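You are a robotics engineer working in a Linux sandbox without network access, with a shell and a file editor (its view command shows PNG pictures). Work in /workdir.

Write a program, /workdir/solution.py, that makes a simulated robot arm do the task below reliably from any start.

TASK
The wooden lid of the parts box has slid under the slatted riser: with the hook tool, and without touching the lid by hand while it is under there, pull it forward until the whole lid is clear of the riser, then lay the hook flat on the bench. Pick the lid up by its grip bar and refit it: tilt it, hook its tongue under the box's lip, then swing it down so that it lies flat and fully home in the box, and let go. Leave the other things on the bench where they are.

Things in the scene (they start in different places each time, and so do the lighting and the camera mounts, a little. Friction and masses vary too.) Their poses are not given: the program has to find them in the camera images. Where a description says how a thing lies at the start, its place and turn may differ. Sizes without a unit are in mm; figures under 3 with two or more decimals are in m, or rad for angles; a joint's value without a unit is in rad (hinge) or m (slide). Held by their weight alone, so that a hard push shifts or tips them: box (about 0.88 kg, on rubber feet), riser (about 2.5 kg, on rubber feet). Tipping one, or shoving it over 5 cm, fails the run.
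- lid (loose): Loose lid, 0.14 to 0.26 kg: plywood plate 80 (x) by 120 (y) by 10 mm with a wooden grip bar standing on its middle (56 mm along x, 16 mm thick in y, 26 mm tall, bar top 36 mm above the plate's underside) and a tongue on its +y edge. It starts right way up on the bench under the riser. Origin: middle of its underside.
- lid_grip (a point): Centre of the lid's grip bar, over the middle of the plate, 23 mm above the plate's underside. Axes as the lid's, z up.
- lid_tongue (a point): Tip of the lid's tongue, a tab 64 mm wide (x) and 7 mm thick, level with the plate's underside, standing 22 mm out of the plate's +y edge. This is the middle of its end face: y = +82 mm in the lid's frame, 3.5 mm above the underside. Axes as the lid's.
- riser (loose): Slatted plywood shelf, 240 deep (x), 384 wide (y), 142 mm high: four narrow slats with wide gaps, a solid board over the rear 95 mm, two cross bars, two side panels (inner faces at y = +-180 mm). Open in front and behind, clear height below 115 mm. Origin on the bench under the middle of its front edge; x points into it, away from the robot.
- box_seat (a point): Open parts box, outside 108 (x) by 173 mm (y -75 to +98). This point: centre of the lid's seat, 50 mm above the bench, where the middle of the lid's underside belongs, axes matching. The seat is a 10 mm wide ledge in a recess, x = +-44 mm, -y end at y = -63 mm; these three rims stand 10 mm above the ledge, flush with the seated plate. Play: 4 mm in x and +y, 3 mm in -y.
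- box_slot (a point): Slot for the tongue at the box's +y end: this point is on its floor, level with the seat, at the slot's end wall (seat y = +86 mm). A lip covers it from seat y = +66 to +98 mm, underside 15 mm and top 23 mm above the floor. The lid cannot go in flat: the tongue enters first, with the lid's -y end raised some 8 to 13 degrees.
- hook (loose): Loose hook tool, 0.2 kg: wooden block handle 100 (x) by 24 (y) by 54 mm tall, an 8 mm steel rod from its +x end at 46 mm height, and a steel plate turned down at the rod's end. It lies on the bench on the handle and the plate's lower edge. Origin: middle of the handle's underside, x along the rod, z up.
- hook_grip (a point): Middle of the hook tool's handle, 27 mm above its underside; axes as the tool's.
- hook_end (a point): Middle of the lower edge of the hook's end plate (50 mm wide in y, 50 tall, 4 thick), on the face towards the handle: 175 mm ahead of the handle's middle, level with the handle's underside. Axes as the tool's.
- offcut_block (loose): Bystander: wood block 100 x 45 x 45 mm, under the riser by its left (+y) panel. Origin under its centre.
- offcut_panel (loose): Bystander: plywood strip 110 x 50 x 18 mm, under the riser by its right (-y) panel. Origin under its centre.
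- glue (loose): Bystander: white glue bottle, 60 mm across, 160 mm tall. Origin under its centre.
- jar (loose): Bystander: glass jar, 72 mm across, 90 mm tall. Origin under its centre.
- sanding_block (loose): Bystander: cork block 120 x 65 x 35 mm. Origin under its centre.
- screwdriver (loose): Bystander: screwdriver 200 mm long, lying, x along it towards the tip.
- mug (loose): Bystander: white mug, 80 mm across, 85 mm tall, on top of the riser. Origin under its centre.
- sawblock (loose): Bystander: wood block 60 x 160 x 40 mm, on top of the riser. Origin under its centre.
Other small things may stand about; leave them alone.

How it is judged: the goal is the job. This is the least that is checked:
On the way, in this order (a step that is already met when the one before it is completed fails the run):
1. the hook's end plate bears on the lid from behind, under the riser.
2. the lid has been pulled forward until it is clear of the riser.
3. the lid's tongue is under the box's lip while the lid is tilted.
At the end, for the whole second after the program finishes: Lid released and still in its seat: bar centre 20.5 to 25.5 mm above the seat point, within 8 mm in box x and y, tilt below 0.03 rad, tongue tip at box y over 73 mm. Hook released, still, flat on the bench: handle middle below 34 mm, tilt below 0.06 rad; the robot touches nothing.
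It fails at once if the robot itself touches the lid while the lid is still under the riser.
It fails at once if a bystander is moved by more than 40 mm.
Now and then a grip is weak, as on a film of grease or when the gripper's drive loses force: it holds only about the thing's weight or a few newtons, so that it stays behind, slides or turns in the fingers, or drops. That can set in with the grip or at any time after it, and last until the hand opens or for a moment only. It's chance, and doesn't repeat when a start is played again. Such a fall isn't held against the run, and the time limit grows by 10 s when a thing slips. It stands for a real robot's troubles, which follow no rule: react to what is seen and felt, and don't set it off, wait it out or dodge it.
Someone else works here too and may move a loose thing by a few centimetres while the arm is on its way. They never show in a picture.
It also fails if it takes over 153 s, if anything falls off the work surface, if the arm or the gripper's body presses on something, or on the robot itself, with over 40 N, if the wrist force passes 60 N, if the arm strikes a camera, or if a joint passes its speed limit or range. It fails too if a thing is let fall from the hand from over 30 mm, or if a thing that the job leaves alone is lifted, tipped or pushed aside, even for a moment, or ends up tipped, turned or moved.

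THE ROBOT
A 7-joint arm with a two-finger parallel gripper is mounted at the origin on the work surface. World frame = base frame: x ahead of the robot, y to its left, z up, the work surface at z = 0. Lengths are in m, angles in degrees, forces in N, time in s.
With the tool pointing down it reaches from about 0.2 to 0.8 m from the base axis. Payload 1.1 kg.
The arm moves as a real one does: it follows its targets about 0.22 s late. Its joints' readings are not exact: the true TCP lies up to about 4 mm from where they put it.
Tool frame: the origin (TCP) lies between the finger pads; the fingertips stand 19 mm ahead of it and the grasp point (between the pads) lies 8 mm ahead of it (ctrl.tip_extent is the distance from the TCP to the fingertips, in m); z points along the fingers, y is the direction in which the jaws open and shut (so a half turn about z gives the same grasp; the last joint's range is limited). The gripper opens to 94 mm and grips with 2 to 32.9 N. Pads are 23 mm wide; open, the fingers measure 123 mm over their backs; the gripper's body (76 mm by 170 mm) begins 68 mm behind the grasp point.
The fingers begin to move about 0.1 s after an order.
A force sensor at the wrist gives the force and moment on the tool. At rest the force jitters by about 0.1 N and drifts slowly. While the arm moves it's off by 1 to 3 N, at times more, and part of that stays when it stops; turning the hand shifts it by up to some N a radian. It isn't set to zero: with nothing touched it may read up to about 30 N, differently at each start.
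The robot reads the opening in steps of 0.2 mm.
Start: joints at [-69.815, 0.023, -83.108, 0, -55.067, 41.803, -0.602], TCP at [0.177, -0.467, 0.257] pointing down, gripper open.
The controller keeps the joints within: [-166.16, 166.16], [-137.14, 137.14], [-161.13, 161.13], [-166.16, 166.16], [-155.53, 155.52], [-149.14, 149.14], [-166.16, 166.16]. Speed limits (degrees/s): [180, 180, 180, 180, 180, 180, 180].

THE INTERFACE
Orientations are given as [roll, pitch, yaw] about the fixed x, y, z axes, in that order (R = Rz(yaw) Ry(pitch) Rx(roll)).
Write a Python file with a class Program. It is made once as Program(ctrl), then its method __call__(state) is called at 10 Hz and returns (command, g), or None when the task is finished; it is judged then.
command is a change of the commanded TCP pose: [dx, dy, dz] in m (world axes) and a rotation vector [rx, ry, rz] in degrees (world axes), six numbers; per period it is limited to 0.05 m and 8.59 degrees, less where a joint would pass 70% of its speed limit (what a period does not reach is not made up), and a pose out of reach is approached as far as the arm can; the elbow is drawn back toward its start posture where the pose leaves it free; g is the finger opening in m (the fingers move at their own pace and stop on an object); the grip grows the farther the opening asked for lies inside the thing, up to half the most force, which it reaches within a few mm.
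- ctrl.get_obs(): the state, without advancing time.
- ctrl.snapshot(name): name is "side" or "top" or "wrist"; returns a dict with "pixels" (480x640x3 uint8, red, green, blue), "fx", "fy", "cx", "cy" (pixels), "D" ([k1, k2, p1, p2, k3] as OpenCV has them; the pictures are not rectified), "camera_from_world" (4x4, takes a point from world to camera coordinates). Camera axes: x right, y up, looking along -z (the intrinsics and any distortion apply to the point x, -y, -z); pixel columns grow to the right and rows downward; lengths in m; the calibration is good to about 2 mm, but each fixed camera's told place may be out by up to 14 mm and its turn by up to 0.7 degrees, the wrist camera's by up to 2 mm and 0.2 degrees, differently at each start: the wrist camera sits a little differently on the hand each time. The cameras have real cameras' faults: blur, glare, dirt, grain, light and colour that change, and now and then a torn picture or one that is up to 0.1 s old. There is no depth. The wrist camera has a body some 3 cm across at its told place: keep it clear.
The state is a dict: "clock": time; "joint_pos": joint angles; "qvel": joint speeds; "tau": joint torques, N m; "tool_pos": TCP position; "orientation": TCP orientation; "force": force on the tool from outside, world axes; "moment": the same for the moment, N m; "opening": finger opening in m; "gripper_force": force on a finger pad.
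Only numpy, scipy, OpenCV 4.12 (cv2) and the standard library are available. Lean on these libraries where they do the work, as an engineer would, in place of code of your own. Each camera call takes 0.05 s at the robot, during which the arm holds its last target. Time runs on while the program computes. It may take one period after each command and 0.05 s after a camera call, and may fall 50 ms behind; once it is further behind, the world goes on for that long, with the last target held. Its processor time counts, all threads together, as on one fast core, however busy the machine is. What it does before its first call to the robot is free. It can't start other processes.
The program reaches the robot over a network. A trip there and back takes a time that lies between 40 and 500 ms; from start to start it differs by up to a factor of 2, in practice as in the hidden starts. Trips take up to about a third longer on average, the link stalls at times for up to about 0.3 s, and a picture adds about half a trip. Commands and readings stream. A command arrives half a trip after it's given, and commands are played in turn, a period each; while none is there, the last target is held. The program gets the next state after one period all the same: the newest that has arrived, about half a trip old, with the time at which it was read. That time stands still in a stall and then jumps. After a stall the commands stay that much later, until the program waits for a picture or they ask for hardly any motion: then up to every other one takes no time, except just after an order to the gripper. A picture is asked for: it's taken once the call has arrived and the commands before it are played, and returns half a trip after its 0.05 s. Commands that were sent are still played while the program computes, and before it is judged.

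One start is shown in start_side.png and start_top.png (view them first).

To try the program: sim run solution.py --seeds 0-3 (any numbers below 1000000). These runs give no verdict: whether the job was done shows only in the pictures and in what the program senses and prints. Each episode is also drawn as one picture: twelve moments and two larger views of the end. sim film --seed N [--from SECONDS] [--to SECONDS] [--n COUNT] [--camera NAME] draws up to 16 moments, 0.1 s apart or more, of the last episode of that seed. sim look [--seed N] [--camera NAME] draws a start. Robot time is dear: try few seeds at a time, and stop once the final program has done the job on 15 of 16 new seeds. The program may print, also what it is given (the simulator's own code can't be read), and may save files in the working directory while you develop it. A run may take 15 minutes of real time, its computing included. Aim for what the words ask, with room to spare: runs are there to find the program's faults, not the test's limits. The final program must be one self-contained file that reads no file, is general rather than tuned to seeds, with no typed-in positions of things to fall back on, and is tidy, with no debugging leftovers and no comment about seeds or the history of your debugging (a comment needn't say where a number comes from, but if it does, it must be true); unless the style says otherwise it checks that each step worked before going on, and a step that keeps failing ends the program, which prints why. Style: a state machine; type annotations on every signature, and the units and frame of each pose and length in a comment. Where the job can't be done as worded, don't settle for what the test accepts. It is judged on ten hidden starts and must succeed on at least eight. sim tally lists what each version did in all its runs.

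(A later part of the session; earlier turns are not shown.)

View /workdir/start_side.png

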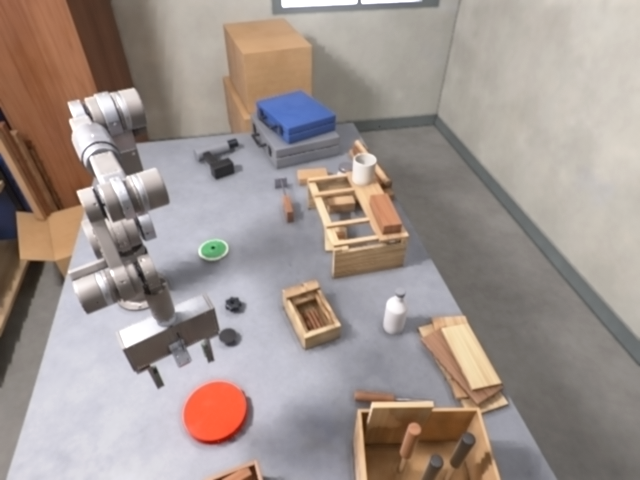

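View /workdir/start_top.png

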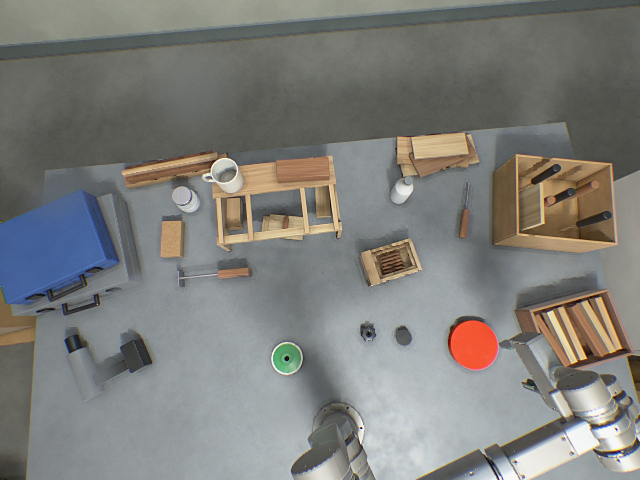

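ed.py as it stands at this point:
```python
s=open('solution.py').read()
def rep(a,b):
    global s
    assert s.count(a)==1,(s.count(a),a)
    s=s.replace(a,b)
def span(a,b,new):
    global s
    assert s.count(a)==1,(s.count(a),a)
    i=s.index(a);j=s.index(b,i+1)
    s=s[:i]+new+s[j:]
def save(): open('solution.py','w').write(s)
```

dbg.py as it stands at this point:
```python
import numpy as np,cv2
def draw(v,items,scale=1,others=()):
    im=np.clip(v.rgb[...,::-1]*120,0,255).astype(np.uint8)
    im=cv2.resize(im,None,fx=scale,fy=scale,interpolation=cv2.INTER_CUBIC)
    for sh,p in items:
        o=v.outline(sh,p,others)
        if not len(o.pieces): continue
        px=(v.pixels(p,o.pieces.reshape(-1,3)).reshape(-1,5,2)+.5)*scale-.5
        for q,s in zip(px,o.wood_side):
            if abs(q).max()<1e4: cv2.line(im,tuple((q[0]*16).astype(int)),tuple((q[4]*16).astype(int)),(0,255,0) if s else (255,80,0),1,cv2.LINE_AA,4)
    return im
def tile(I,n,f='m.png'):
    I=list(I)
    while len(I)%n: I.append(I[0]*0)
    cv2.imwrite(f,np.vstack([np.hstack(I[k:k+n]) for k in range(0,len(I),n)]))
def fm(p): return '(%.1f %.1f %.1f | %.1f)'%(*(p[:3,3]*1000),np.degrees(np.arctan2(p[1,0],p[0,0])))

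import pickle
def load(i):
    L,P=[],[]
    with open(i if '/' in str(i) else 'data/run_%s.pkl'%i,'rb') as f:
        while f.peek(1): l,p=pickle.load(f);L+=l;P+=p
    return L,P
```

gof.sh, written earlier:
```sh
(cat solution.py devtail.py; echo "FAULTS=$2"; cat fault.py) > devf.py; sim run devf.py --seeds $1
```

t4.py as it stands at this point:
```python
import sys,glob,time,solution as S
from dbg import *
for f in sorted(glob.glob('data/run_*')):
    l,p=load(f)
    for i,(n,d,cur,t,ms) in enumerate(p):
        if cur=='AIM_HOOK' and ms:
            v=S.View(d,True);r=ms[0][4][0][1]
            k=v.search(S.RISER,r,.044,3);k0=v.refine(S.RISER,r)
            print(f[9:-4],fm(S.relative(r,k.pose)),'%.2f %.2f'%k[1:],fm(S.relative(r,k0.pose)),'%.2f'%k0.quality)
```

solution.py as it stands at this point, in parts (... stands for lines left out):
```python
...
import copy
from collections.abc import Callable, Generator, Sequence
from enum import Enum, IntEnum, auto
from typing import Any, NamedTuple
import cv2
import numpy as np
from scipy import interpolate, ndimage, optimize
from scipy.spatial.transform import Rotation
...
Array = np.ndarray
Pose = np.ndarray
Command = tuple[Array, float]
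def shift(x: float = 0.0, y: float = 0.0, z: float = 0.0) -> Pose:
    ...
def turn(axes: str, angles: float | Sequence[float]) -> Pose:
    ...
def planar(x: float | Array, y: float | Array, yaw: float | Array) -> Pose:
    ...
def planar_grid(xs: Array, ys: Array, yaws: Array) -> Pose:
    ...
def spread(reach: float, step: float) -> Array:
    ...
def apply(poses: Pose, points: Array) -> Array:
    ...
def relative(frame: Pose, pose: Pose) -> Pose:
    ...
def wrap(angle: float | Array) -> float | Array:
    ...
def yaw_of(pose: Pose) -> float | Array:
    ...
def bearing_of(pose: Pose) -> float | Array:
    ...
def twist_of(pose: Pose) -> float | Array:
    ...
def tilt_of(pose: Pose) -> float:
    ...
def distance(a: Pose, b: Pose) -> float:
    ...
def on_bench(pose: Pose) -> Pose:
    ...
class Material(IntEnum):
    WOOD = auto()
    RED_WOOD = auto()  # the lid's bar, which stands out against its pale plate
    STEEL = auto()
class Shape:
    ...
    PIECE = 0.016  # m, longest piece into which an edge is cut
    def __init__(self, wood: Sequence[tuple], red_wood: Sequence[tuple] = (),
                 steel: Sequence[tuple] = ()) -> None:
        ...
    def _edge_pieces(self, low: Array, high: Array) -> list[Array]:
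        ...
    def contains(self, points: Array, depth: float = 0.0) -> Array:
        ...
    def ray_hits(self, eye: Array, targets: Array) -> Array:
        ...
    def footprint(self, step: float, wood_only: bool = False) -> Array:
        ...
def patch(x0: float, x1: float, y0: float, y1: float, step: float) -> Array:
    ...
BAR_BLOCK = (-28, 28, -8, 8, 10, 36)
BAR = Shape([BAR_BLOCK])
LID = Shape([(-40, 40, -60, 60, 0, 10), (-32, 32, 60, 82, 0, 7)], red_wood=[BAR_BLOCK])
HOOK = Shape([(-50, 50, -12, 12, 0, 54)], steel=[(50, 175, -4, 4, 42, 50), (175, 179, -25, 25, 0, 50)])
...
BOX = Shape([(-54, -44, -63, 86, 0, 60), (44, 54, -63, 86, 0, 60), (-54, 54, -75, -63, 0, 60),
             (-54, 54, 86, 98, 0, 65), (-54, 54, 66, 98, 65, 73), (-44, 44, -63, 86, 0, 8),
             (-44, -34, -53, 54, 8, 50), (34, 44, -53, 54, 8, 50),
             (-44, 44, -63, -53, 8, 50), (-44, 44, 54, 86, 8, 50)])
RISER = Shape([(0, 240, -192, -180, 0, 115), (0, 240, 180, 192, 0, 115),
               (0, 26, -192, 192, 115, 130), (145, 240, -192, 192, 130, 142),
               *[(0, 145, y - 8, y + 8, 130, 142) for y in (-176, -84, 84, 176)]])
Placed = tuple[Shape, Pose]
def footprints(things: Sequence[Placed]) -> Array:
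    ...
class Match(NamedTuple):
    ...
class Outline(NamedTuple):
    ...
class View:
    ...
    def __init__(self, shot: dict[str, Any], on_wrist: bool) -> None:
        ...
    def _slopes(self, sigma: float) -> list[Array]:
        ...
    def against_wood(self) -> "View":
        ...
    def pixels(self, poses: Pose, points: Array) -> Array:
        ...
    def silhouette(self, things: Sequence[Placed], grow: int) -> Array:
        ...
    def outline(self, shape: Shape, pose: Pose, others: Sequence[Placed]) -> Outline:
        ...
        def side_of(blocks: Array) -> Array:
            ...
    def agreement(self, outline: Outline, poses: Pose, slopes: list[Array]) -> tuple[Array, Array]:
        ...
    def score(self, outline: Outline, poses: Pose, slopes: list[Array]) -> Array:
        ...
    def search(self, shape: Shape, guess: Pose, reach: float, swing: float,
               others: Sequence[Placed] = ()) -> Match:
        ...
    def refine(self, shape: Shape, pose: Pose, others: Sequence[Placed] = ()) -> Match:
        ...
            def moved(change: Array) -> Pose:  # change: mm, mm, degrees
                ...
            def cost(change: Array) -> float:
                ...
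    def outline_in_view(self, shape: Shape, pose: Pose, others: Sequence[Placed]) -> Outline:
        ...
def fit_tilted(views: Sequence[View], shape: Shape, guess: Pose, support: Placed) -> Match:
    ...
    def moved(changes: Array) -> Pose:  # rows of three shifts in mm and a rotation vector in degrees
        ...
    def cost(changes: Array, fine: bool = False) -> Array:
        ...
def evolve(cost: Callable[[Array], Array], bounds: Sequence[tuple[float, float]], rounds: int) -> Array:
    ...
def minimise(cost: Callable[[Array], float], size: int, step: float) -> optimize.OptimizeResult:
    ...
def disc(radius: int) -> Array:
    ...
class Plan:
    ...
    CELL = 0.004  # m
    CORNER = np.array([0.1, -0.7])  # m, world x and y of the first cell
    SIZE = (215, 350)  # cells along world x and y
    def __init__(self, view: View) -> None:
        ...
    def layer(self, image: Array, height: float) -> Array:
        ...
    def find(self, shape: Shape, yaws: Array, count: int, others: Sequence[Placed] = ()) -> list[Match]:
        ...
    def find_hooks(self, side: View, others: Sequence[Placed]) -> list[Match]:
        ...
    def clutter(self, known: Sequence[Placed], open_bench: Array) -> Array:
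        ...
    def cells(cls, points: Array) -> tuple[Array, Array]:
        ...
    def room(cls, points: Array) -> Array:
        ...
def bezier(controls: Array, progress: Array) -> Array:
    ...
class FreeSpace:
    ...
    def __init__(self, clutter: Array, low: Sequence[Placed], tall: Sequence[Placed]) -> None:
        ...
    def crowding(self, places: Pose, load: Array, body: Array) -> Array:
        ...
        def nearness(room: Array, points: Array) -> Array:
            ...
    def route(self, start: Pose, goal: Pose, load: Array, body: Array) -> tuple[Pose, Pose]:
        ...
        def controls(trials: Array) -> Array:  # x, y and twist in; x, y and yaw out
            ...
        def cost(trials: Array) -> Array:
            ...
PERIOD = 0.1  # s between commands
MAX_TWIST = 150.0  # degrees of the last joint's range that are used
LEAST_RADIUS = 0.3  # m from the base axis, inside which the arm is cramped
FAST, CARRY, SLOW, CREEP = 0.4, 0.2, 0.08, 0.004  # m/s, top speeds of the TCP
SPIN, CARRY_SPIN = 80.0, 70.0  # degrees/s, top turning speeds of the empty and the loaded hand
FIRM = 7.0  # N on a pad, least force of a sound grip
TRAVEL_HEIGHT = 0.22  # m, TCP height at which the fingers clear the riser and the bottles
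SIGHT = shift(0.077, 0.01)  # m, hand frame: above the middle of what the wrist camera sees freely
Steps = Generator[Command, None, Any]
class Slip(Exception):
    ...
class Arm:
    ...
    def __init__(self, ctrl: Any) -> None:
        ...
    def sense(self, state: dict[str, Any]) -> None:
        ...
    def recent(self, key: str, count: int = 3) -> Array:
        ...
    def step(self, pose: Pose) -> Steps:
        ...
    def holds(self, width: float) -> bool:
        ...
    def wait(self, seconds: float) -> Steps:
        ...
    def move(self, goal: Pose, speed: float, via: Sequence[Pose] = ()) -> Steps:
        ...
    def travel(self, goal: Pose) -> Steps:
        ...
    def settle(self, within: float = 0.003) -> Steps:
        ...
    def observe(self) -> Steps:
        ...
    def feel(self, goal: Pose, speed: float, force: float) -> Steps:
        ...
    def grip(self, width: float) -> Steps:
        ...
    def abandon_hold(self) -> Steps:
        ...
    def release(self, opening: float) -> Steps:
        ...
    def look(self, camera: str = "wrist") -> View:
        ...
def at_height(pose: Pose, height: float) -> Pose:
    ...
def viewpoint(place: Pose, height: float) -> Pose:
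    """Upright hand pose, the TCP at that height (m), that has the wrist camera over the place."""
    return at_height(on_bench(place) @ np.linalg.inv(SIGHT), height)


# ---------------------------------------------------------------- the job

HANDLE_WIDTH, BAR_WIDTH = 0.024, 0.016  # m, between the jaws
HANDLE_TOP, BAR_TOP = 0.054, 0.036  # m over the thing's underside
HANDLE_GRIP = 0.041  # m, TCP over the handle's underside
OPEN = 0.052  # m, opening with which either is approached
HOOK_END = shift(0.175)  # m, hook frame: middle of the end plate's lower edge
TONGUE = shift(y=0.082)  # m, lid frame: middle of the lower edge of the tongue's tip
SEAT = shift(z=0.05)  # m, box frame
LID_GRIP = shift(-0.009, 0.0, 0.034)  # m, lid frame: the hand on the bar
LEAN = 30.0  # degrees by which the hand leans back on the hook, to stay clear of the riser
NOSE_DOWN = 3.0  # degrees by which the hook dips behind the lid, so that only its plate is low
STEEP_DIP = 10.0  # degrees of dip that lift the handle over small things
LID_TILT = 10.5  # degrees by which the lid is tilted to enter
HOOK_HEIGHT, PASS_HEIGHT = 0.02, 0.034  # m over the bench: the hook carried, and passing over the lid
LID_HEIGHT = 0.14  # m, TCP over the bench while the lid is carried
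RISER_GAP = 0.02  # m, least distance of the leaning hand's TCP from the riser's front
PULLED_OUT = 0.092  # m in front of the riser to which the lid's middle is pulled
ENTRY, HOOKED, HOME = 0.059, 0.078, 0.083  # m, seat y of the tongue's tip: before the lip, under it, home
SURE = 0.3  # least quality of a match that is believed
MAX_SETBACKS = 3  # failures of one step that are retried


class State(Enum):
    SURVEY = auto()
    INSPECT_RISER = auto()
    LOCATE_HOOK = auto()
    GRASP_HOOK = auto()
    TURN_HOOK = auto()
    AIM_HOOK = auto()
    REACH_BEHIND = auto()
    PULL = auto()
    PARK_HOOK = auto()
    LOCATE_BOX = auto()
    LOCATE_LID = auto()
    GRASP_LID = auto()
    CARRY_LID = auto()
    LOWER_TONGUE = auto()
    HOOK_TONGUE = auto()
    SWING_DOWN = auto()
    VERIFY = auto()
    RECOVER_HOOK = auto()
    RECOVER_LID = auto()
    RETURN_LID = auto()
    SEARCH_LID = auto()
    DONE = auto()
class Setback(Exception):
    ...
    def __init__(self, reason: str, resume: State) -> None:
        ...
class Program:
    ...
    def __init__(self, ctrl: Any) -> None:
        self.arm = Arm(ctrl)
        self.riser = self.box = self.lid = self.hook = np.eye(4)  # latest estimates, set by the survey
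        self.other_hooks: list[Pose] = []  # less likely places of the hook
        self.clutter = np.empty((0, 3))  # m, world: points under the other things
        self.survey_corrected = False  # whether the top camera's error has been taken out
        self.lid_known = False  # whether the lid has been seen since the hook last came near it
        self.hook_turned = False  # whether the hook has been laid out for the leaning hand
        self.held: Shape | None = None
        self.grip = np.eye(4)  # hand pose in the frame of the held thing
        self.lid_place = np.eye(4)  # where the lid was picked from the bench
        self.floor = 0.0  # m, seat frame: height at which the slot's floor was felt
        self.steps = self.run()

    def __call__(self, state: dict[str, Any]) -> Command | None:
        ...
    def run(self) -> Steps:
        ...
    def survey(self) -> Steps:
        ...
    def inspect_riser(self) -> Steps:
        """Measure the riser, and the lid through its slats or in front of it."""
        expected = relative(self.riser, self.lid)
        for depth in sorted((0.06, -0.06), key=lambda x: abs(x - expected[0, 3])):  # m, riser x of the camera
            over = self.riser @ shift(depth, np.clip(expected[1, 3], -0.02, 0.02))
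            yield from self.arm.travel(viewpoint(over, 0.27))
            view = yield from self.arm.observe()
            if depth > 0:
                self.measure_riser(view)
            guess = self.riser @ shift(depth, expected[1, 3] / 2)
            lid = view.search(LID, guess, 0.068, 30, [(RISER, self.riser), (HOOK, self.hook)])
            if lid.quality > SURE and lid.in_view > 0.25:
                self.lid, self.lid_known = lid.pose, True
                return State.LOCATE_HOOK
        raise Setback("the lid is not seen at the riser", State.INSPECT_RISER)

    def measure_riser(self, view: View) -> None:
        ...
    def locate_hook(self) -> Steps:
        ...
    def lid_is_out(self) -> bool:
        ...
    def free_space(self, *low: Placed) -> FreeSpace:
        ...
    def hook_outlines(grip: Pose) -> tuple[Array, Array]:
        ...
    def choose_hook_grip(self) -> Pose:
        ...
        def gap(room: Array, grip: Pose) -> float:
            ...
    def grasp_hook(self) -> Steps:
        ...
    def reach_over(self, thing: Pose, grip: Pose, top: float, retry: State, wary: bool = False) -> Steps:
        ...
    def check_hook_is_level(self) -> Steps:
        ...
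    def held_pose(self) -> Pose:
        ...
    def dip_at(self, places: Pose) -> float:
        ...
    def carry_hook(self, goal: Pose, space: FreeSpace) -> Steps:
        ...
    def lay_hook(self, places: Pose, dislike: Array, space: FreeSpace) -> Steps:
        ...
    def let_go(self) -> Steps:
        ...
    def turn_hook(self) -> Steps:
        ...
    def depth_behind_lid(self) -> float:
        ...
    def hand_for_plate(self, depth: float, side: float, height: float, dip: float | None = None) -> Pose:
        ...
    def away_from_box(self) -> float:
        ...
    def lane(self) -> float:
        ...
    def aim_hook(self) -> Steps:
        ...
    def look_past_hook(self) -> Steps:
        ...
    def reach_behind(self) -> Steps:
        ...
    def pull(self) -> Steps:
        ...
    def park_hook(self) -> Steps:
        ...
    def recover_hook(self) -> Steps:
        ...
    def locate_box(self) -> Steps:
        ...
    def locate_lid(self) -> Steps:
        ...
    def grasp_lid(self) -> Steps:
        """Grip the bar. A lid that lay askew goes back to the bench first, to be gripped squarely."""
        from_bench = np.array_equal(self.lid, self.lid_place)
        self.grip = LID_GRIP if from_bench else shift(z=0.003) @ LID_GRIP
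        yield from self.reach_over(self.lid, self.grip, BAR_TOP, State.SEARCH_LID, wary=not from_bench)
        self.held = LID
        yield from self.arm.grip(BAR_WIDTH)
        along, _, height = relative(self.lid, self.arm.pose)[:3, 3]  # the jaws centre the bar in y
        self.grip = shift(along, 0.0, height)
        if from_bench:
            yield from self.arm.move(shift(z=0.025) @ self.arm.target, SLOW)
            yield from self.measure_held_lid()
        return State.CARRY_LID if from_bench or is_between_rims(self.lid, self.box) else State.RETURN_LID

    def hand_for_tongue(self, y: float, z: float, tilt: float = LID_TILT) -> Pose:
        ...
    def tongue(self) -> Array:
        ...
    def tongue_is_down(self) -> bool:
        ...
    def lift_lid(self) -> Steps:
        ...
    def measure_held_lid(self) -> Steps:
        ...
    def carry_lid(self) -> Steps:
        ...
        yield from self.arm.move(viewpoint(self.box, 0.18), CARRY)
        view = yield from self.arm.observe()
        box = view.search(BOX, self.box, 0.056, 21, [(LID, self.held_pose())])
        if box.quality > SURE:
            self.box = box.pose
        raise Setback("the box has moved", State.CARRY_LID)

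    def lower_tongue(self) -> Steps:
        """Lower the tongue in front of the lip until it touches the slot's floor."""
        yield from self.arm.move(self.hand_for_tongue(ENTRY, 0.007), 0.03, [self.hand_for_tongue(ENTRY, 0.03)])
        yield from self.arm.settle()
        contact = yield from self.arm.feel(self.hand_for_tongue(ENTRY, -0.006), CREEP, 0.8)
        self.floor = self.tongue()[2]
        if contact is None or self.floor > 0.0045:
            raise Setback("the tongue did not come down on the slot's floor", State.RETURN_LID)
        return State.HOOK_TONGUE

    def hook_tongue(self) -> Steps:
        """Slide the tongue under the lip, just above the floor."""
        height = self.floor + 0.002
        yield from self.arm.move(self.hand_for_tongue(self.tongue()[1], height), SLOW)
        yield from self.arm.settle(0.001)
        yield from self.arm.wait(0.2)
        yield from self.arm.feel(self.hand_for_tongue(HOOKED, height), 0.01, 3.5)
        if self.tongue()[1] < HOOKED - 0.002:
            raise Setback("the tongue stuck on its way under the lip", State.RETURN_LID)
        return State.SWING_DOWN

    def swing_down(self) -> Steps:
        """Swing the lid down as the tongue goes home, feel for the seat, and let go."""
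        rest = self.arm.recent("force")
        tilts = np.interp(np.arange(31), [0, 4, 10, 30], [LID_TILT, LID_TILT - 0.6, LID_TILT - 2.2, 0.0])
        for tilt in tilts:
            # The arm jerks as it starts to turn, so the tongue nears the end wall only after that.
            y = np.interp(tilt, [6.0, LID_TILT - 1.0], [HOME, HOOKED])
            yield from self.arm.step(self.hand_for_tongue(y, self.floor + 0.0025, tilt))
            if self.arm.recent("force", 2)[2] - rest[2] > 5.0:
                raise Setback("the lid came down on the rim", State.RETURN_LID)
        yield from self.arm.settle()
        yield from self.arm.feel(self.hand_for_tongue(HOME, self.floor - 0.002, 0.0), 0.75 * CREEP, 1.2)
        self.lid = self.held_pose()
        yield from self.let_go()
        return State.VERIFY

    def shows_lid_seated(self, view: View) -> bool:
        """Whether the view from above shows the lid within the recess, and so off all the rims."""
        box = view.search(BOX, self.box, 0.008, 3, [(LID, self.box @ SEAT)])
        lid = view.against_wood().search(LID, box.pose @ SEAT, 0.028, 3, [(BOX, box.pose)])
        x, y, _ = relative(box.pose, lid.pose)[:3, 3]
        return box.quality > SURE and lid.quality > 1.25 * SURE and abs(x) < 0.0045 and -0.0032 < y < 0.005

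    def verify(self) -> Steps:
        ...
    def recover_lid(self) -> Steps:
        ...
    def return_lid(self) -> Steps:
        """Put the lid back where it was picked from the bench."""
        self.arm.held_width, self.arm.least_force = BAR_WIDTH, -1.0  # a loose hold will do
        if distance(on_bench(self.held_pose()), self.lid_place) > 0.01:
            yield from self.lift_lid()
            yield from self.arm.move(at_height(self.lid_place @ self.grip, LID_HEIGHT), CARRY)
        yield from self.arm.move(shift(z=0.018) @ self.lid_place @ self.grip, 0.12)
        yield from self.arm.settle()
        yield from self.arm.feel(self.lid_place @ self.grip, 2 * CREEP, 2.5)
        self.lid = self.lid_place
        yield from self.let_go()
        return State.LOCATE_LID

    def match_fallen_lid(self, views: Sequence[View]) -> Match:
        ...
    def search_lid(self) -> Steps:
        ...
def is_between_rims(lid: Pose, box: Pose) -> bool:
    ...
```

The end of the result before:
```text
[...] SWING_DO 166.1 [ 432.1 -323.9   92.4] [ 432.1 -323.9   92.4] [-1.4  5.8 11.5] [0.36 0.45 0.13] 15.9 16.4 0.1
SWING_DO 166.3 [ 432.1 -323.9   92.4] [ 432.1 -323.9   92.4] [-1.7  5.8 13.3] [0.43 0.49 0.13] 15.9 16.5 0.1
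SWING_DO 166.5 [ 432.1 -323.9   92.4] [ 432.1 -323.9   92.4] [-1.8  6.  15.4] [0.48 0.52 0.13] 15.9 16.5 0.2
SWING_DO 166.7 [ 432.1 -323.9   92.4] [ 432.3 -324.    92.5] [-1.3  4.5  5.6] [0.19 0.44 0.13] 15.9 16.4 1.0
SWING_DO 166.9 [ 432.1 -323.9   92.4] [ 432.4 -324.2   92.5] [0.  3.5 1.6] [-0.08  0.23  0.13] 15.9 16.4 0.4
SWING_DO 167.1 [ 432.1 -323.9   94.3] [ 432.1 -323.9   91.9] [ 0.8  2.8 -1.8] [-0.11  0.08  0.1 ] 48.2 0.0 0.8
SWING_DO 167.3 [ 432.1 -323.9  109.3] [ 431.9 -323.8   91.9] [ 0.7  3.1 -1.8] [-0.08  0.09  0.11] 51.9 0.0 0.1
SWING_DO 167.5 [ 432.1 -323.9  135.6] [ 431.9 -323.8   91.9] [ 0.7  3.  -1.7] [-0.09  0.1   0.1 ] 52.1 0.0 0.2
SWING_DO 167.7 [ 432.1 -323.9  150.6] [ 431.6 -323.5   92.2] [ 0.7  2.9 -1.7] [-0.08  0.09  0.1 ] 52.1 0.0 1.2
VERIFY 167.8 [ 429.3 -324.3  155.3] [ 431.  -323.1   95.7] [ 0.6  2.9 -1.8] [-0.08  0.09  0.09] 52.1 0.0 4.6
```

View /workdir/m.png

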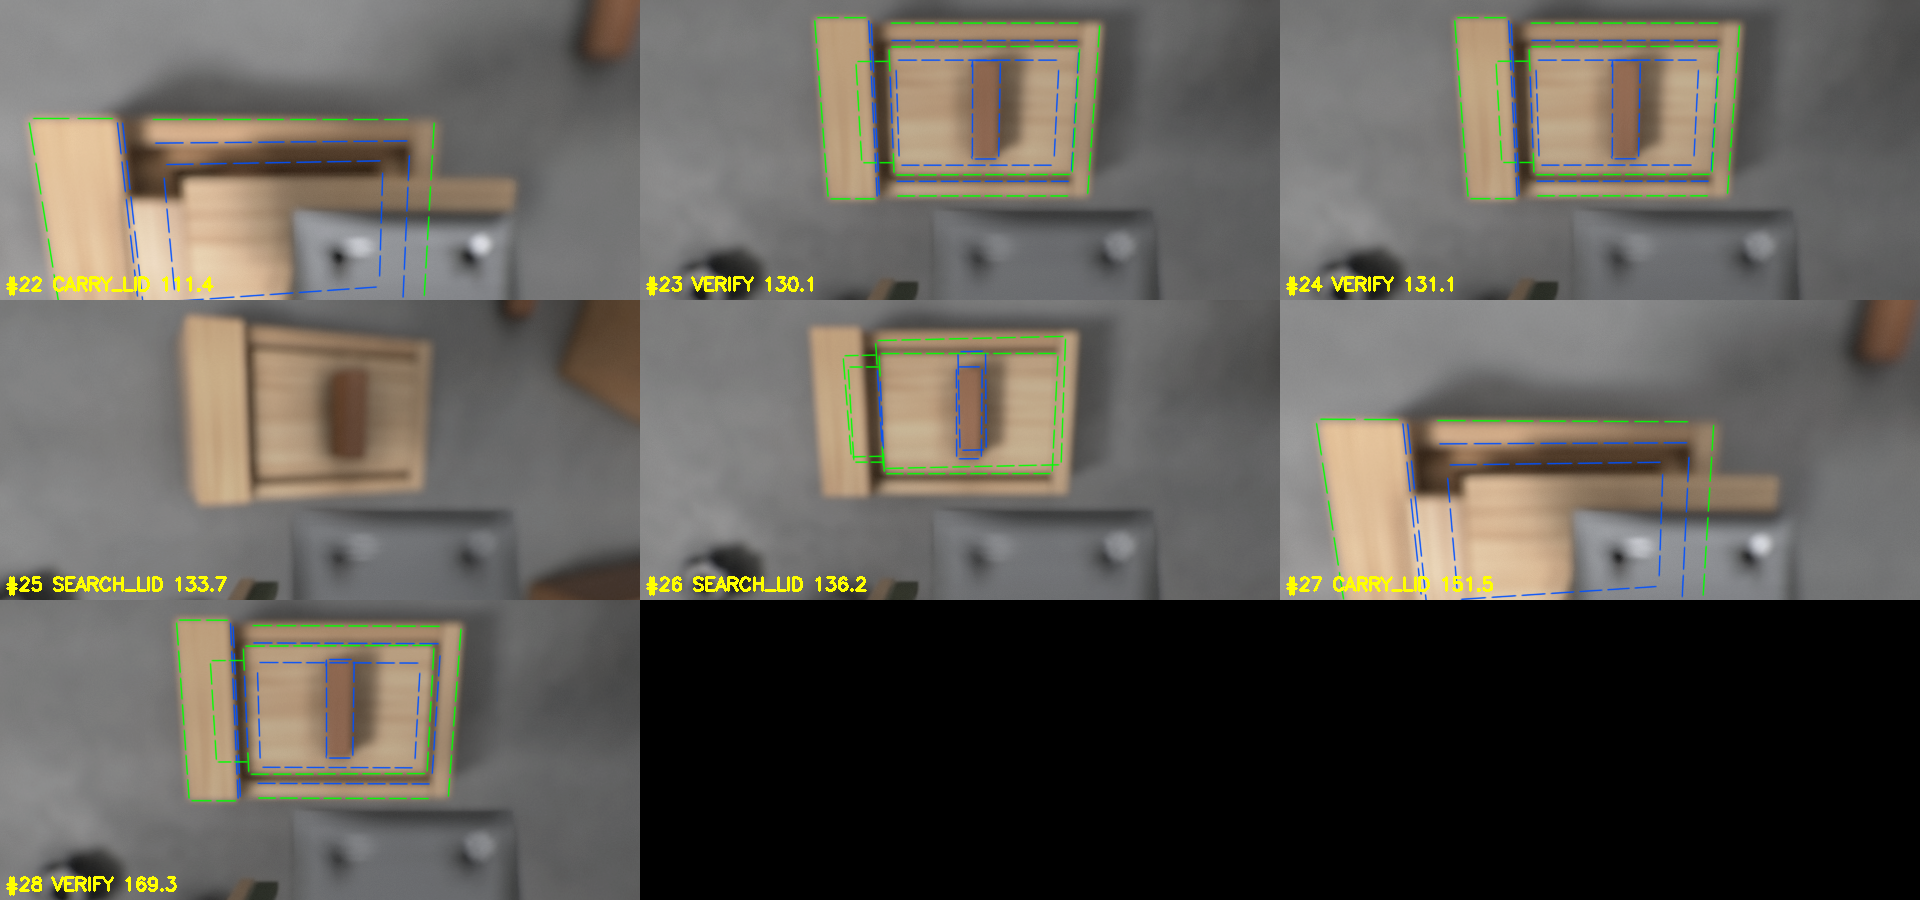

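```bash
cd /workdir; python3 - <<'E'
from ed import *
rep("LID_GRIP = shift(-0.009, 0.0, 0.034)","LID_GRIP = shift(-0.009, 0.0, 0.0355)")
rep("LID_GRIP if from_bench else shift(z=0.003) @ LID_GRIP","LID_GRIP")
rep("HOOK_HEIGHT, PASS","SKIM = 0.0022  # m over the slot's floor at which the tongue slides in\nHOOK_HEIGHT, PASS")
rep("height at which the slot's floor was felt","height of the slot's floor, if it was felt early")
span("    def lower_tongue","    def shows_lid_seated",'''    def lower_tongue(self) -> Steps:
        """Lower the tongue in front of the lip to just above the slot's floor, feeling for anything earlier."""
        yield from self.arm.move(self.hand_for_tongue(ENTRY, 0.009), 0.03, [self.hand_for_tongue(ENTRY, 0.03)])
        yield from self.arm.wait(0.3)
        contact = yield from self.arm.feel(self.hand_for_tongue(ENTRY, SKIM), CREEP, 2.5)
        self.floor = 0.0 if contact is None else self.tongue()[2]
        if self.floor > 0.004:
            raise Setback("the tongue came down on something above the slot's floor", State.RETURN_LID)
        return State.HOOK_TONGUE

    def hook_tongue(self) -> Steps:
        """Slide the tongue under the lip."""
        height = self.floor + SKIM
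        if self.floor:
            yield from self.arm.move(self.hand_for_tongue(ENTRY, height), SLOW)
            yield from self.arm.settle(0.001)
        yield from self.arm.feel(self.hand_for_tongue(HOOKED, height), 0.01, 3.5)
        if self.tongue()[1] < HOOKED - 0.002:
            raise Setback("the tongue stuck on its way under the lip", State.RETURN_LID)
        return State.SWING_DOWN

    def swing_down(self) -> Steps:
        """Swing the lid down flat as the tongue goes home, and let go if no rim resists."""
        rest = self.arm.recent("force")
        for tilt in np.interp(np.arange(31), [0, 4, 10, 30], [LID_TILT, LID_TILT - 0.6, LID_TILT - 2.2, 0.0]):
            # The arm jerks as it starts to turn, so the tongue nears the end wall only after that.
            y = np.interp(tilt, [6.0, LID_TILT - 1.0], [HOME, HOOKED])
            z = self.floor + np.interp(tilt, [0.0, 3.0], [0.0013, SKIM])
            yield from self.arm.step(self.hand_for_tongue(y, z, tilt))
        yield from self.arm.settle()
        if self.arm.recent("force", 2)[2] - rest[2] > 9.0:
            raise Setback("the lid came down on a rim", State.RETURN_LID)
        self.lid = self.held_pose()
        yield from self.let_go()
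        return State.VERIFY

''')
rep("-0.0032 < y < 0.005","-0.0042 < y < 0.0055")
rep("        self.lid = self.lid_place\n        yield from self.let_go()\n        return State.LOCATE_LID","        self.lid = self.lid_place\n        yield from self.let_go()\n        return State.LOCATE_BOX if was_at_box else State.LOCATE_LID")
rep("        if distance(on_bench(self.held_pose()), self.lid_place) > 0.01:","        was_at_box = self.tongue_is_down()\n        if distance(on_bench(self.held_pose()), self.lid_place) > 0.01:")
save()
E
cat > t5.py <<'E'
import sys,glob,time,solution as S
from dbg import *
for f in sorted(glob.glob('data/run_*')):
    l,p=load(f)
    for i,(n,d,cur,t,ms) in enumerate(p):
        if cur=='LOCATE_HOOK' and ms:
            v=S.View(d,True);h=ms[0][5][0];out=[]
            for q in (h,h@S.turn('z',180)):
                o=v.outline_in_view(S.HOOK,q,[(S.RISER,ms[0][4][0][1])]);s=v.agreement(o,q[None],v.fine)[0][0];k=o.pieces[:,2,0]>.06
                out.append('%d %.2f %.2f'%(k.sum(),s[k].mean() if k.any() else 0,np.median(s[k]) if k.any() else 0))
            print(f[9:-4],*out,sep=' | ')
E
python3 t5.py; bash gof.sh 44 "[('HOOK_TONGUE',0,'weak',True)]"
```

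```text
13956 | 37 0.58 0.59 | 30 0.10 0.10
16170 | 37 0.59 0.60 | 10 0.02 0.02
33291 | 36 0.44 0.44 | 37 0.04 0.03
46959 | 30 0.43 0.47 | 21 0.06 0.05
46959 | 30 0.43 0.49 | 23 0.06 0.06
46959 | 30 0.43 0.48 | 23 0.06 0.05
57514 | 34 0.57 0.58 | 34 0.05 0.04
57514 | 34 0.43 0.47 | 33 0.03 0.03
57697 | 37 0.33 0.37 | 22 0.23 0.13
5825 | 22 0.39 0.44 | 11 0.35 0.32
60844 | 37 0.39 0.46 | 3 0.01 0.01
75901 | 22 0.38 0.38 | 12 0.04 0.03
81442 | 35 0.48 0.56 | 31 0.12 0.03
84361 | 37 0.50 0.55 | 32 0.02 0.02
84361 | 20 0.48 0.52 | 34 0.03 0.02
seed 44: ran (103.66 s, 3.18 s of it while the program computed)
  peaks (forces smoothed over 0.04 s; joint_speed as a share of its limit): {'wrist_N': 7.42, 'joint_speed': 0.52}
  printed:
    0.0 SURVEY
       hooks (567.5 443.7 0.0|-87.2)1.12 (693.2 498.0 0.0|160.5)0.67
    0.0 INSPECT_RISER
    id 82988
       #2 RISER (628.6 -33.8 0.0|1.0) d (-14.5 -0.9 0.0|-0.5) q0.46 v2.30
       #2 LID (684.9 -21.0 0.0|-2.2) d (-3.5 5.1 0.0|-3.2) q0.44 v0.70
    5.9 LOCATE_HOOK
       #3 HOOK (557.2 448.7 0.0|-86.8) d (-6.1 4.4 0.0|0.5) q0.55 v1.20
    9.7 GRASP_HOOK
       #4 HOOK (557.7 446.7 0.0|-85.8) d (2.0 0.4 0.0|1.0) q0.46 v0.19
    20.2 TURN_HOOK
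    24.6 GRASP_HOOK
       #5 HOOK (400.1 279.8 0.0|-39.5) d (0.2 -0.1 0.0|0.5) q0.57 v0.18
    33.1 AIM_HOOK
       feel True [ 6.031e-01  2.320e-02 -3.000e-04]
       #7 LID (686.5 -20.8 0.0|-2.8) d (1.6 0.2 0.0|-0.6) q0.50 v0.48
    45.2 REACH_BEHIND
    50.4 PULL
       #8 LID (541.7 -24.9 0.0|1.0) d (5.2 -1.5 0.0|0.0) q0.48 v0.61
    55.2 PARK_HOOK
       #9 HOOK (390.7 140.4 0.0|20.1) d (0.8 0.1 0.0|0.1) q0.63 v0.32
    63.0 LOCATE_BOX
       #10 BOX (395.8 -351.2 0.0|-6.6) d (2.7 -1.4 0.0|-0.7) q0.63 v1.46
    66.7 LOCATE_LID
       #11 LID (539.3 -25.2 0.0|0.8) d (-2.4 -0.3 0.0|-0.2) q0.56 v0.70
       #12 LID (539.7 -25.4 0.0|0.7) d (0.3 -0.3 0.0|-0.1) q0.52 v0.70
    72.9 GRASP_LID
       #13 LID (539.6 -23.1 24.9|0.8) d (0.1 2.9 0.0|0.1) q0.60 v0.35
    80.2 CARRY_LID
       #14 BOX (396.0 -350.4 0.0|-6.5) d (0.1 0.8 0.0|0.1) q0.61 v0.58
    85.5 LOWER_TONGUE
       feel False [-0.      0.059   0.0022]
    90.5 HOOK_TONGUE
       INJECT ('HOOK_TONGUE', 0, 'weak', True) 90.475
       feel False [-0.      0.078   0.0022]
    93.2 SWING_DOWN
    99.4 VERIFY
       #15 BOX (395.7 -351.2 0.0|-6.7) d (-0.1 0.0 0.0|-0.0) q0.64 v1.10
       #15 LID (395.8 -351.3 50.0|-6.6) d (0.1 -0.1 0.0|0.0) q0.56 v0.64
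    Done: the lid is seated and the hook lies on the bench.
    qmax [ 70.  43. 139.  33.  66.  55. 128.]
seed 44 drawn, picture: /workdir/pics/film_22_44.png
1 run
```

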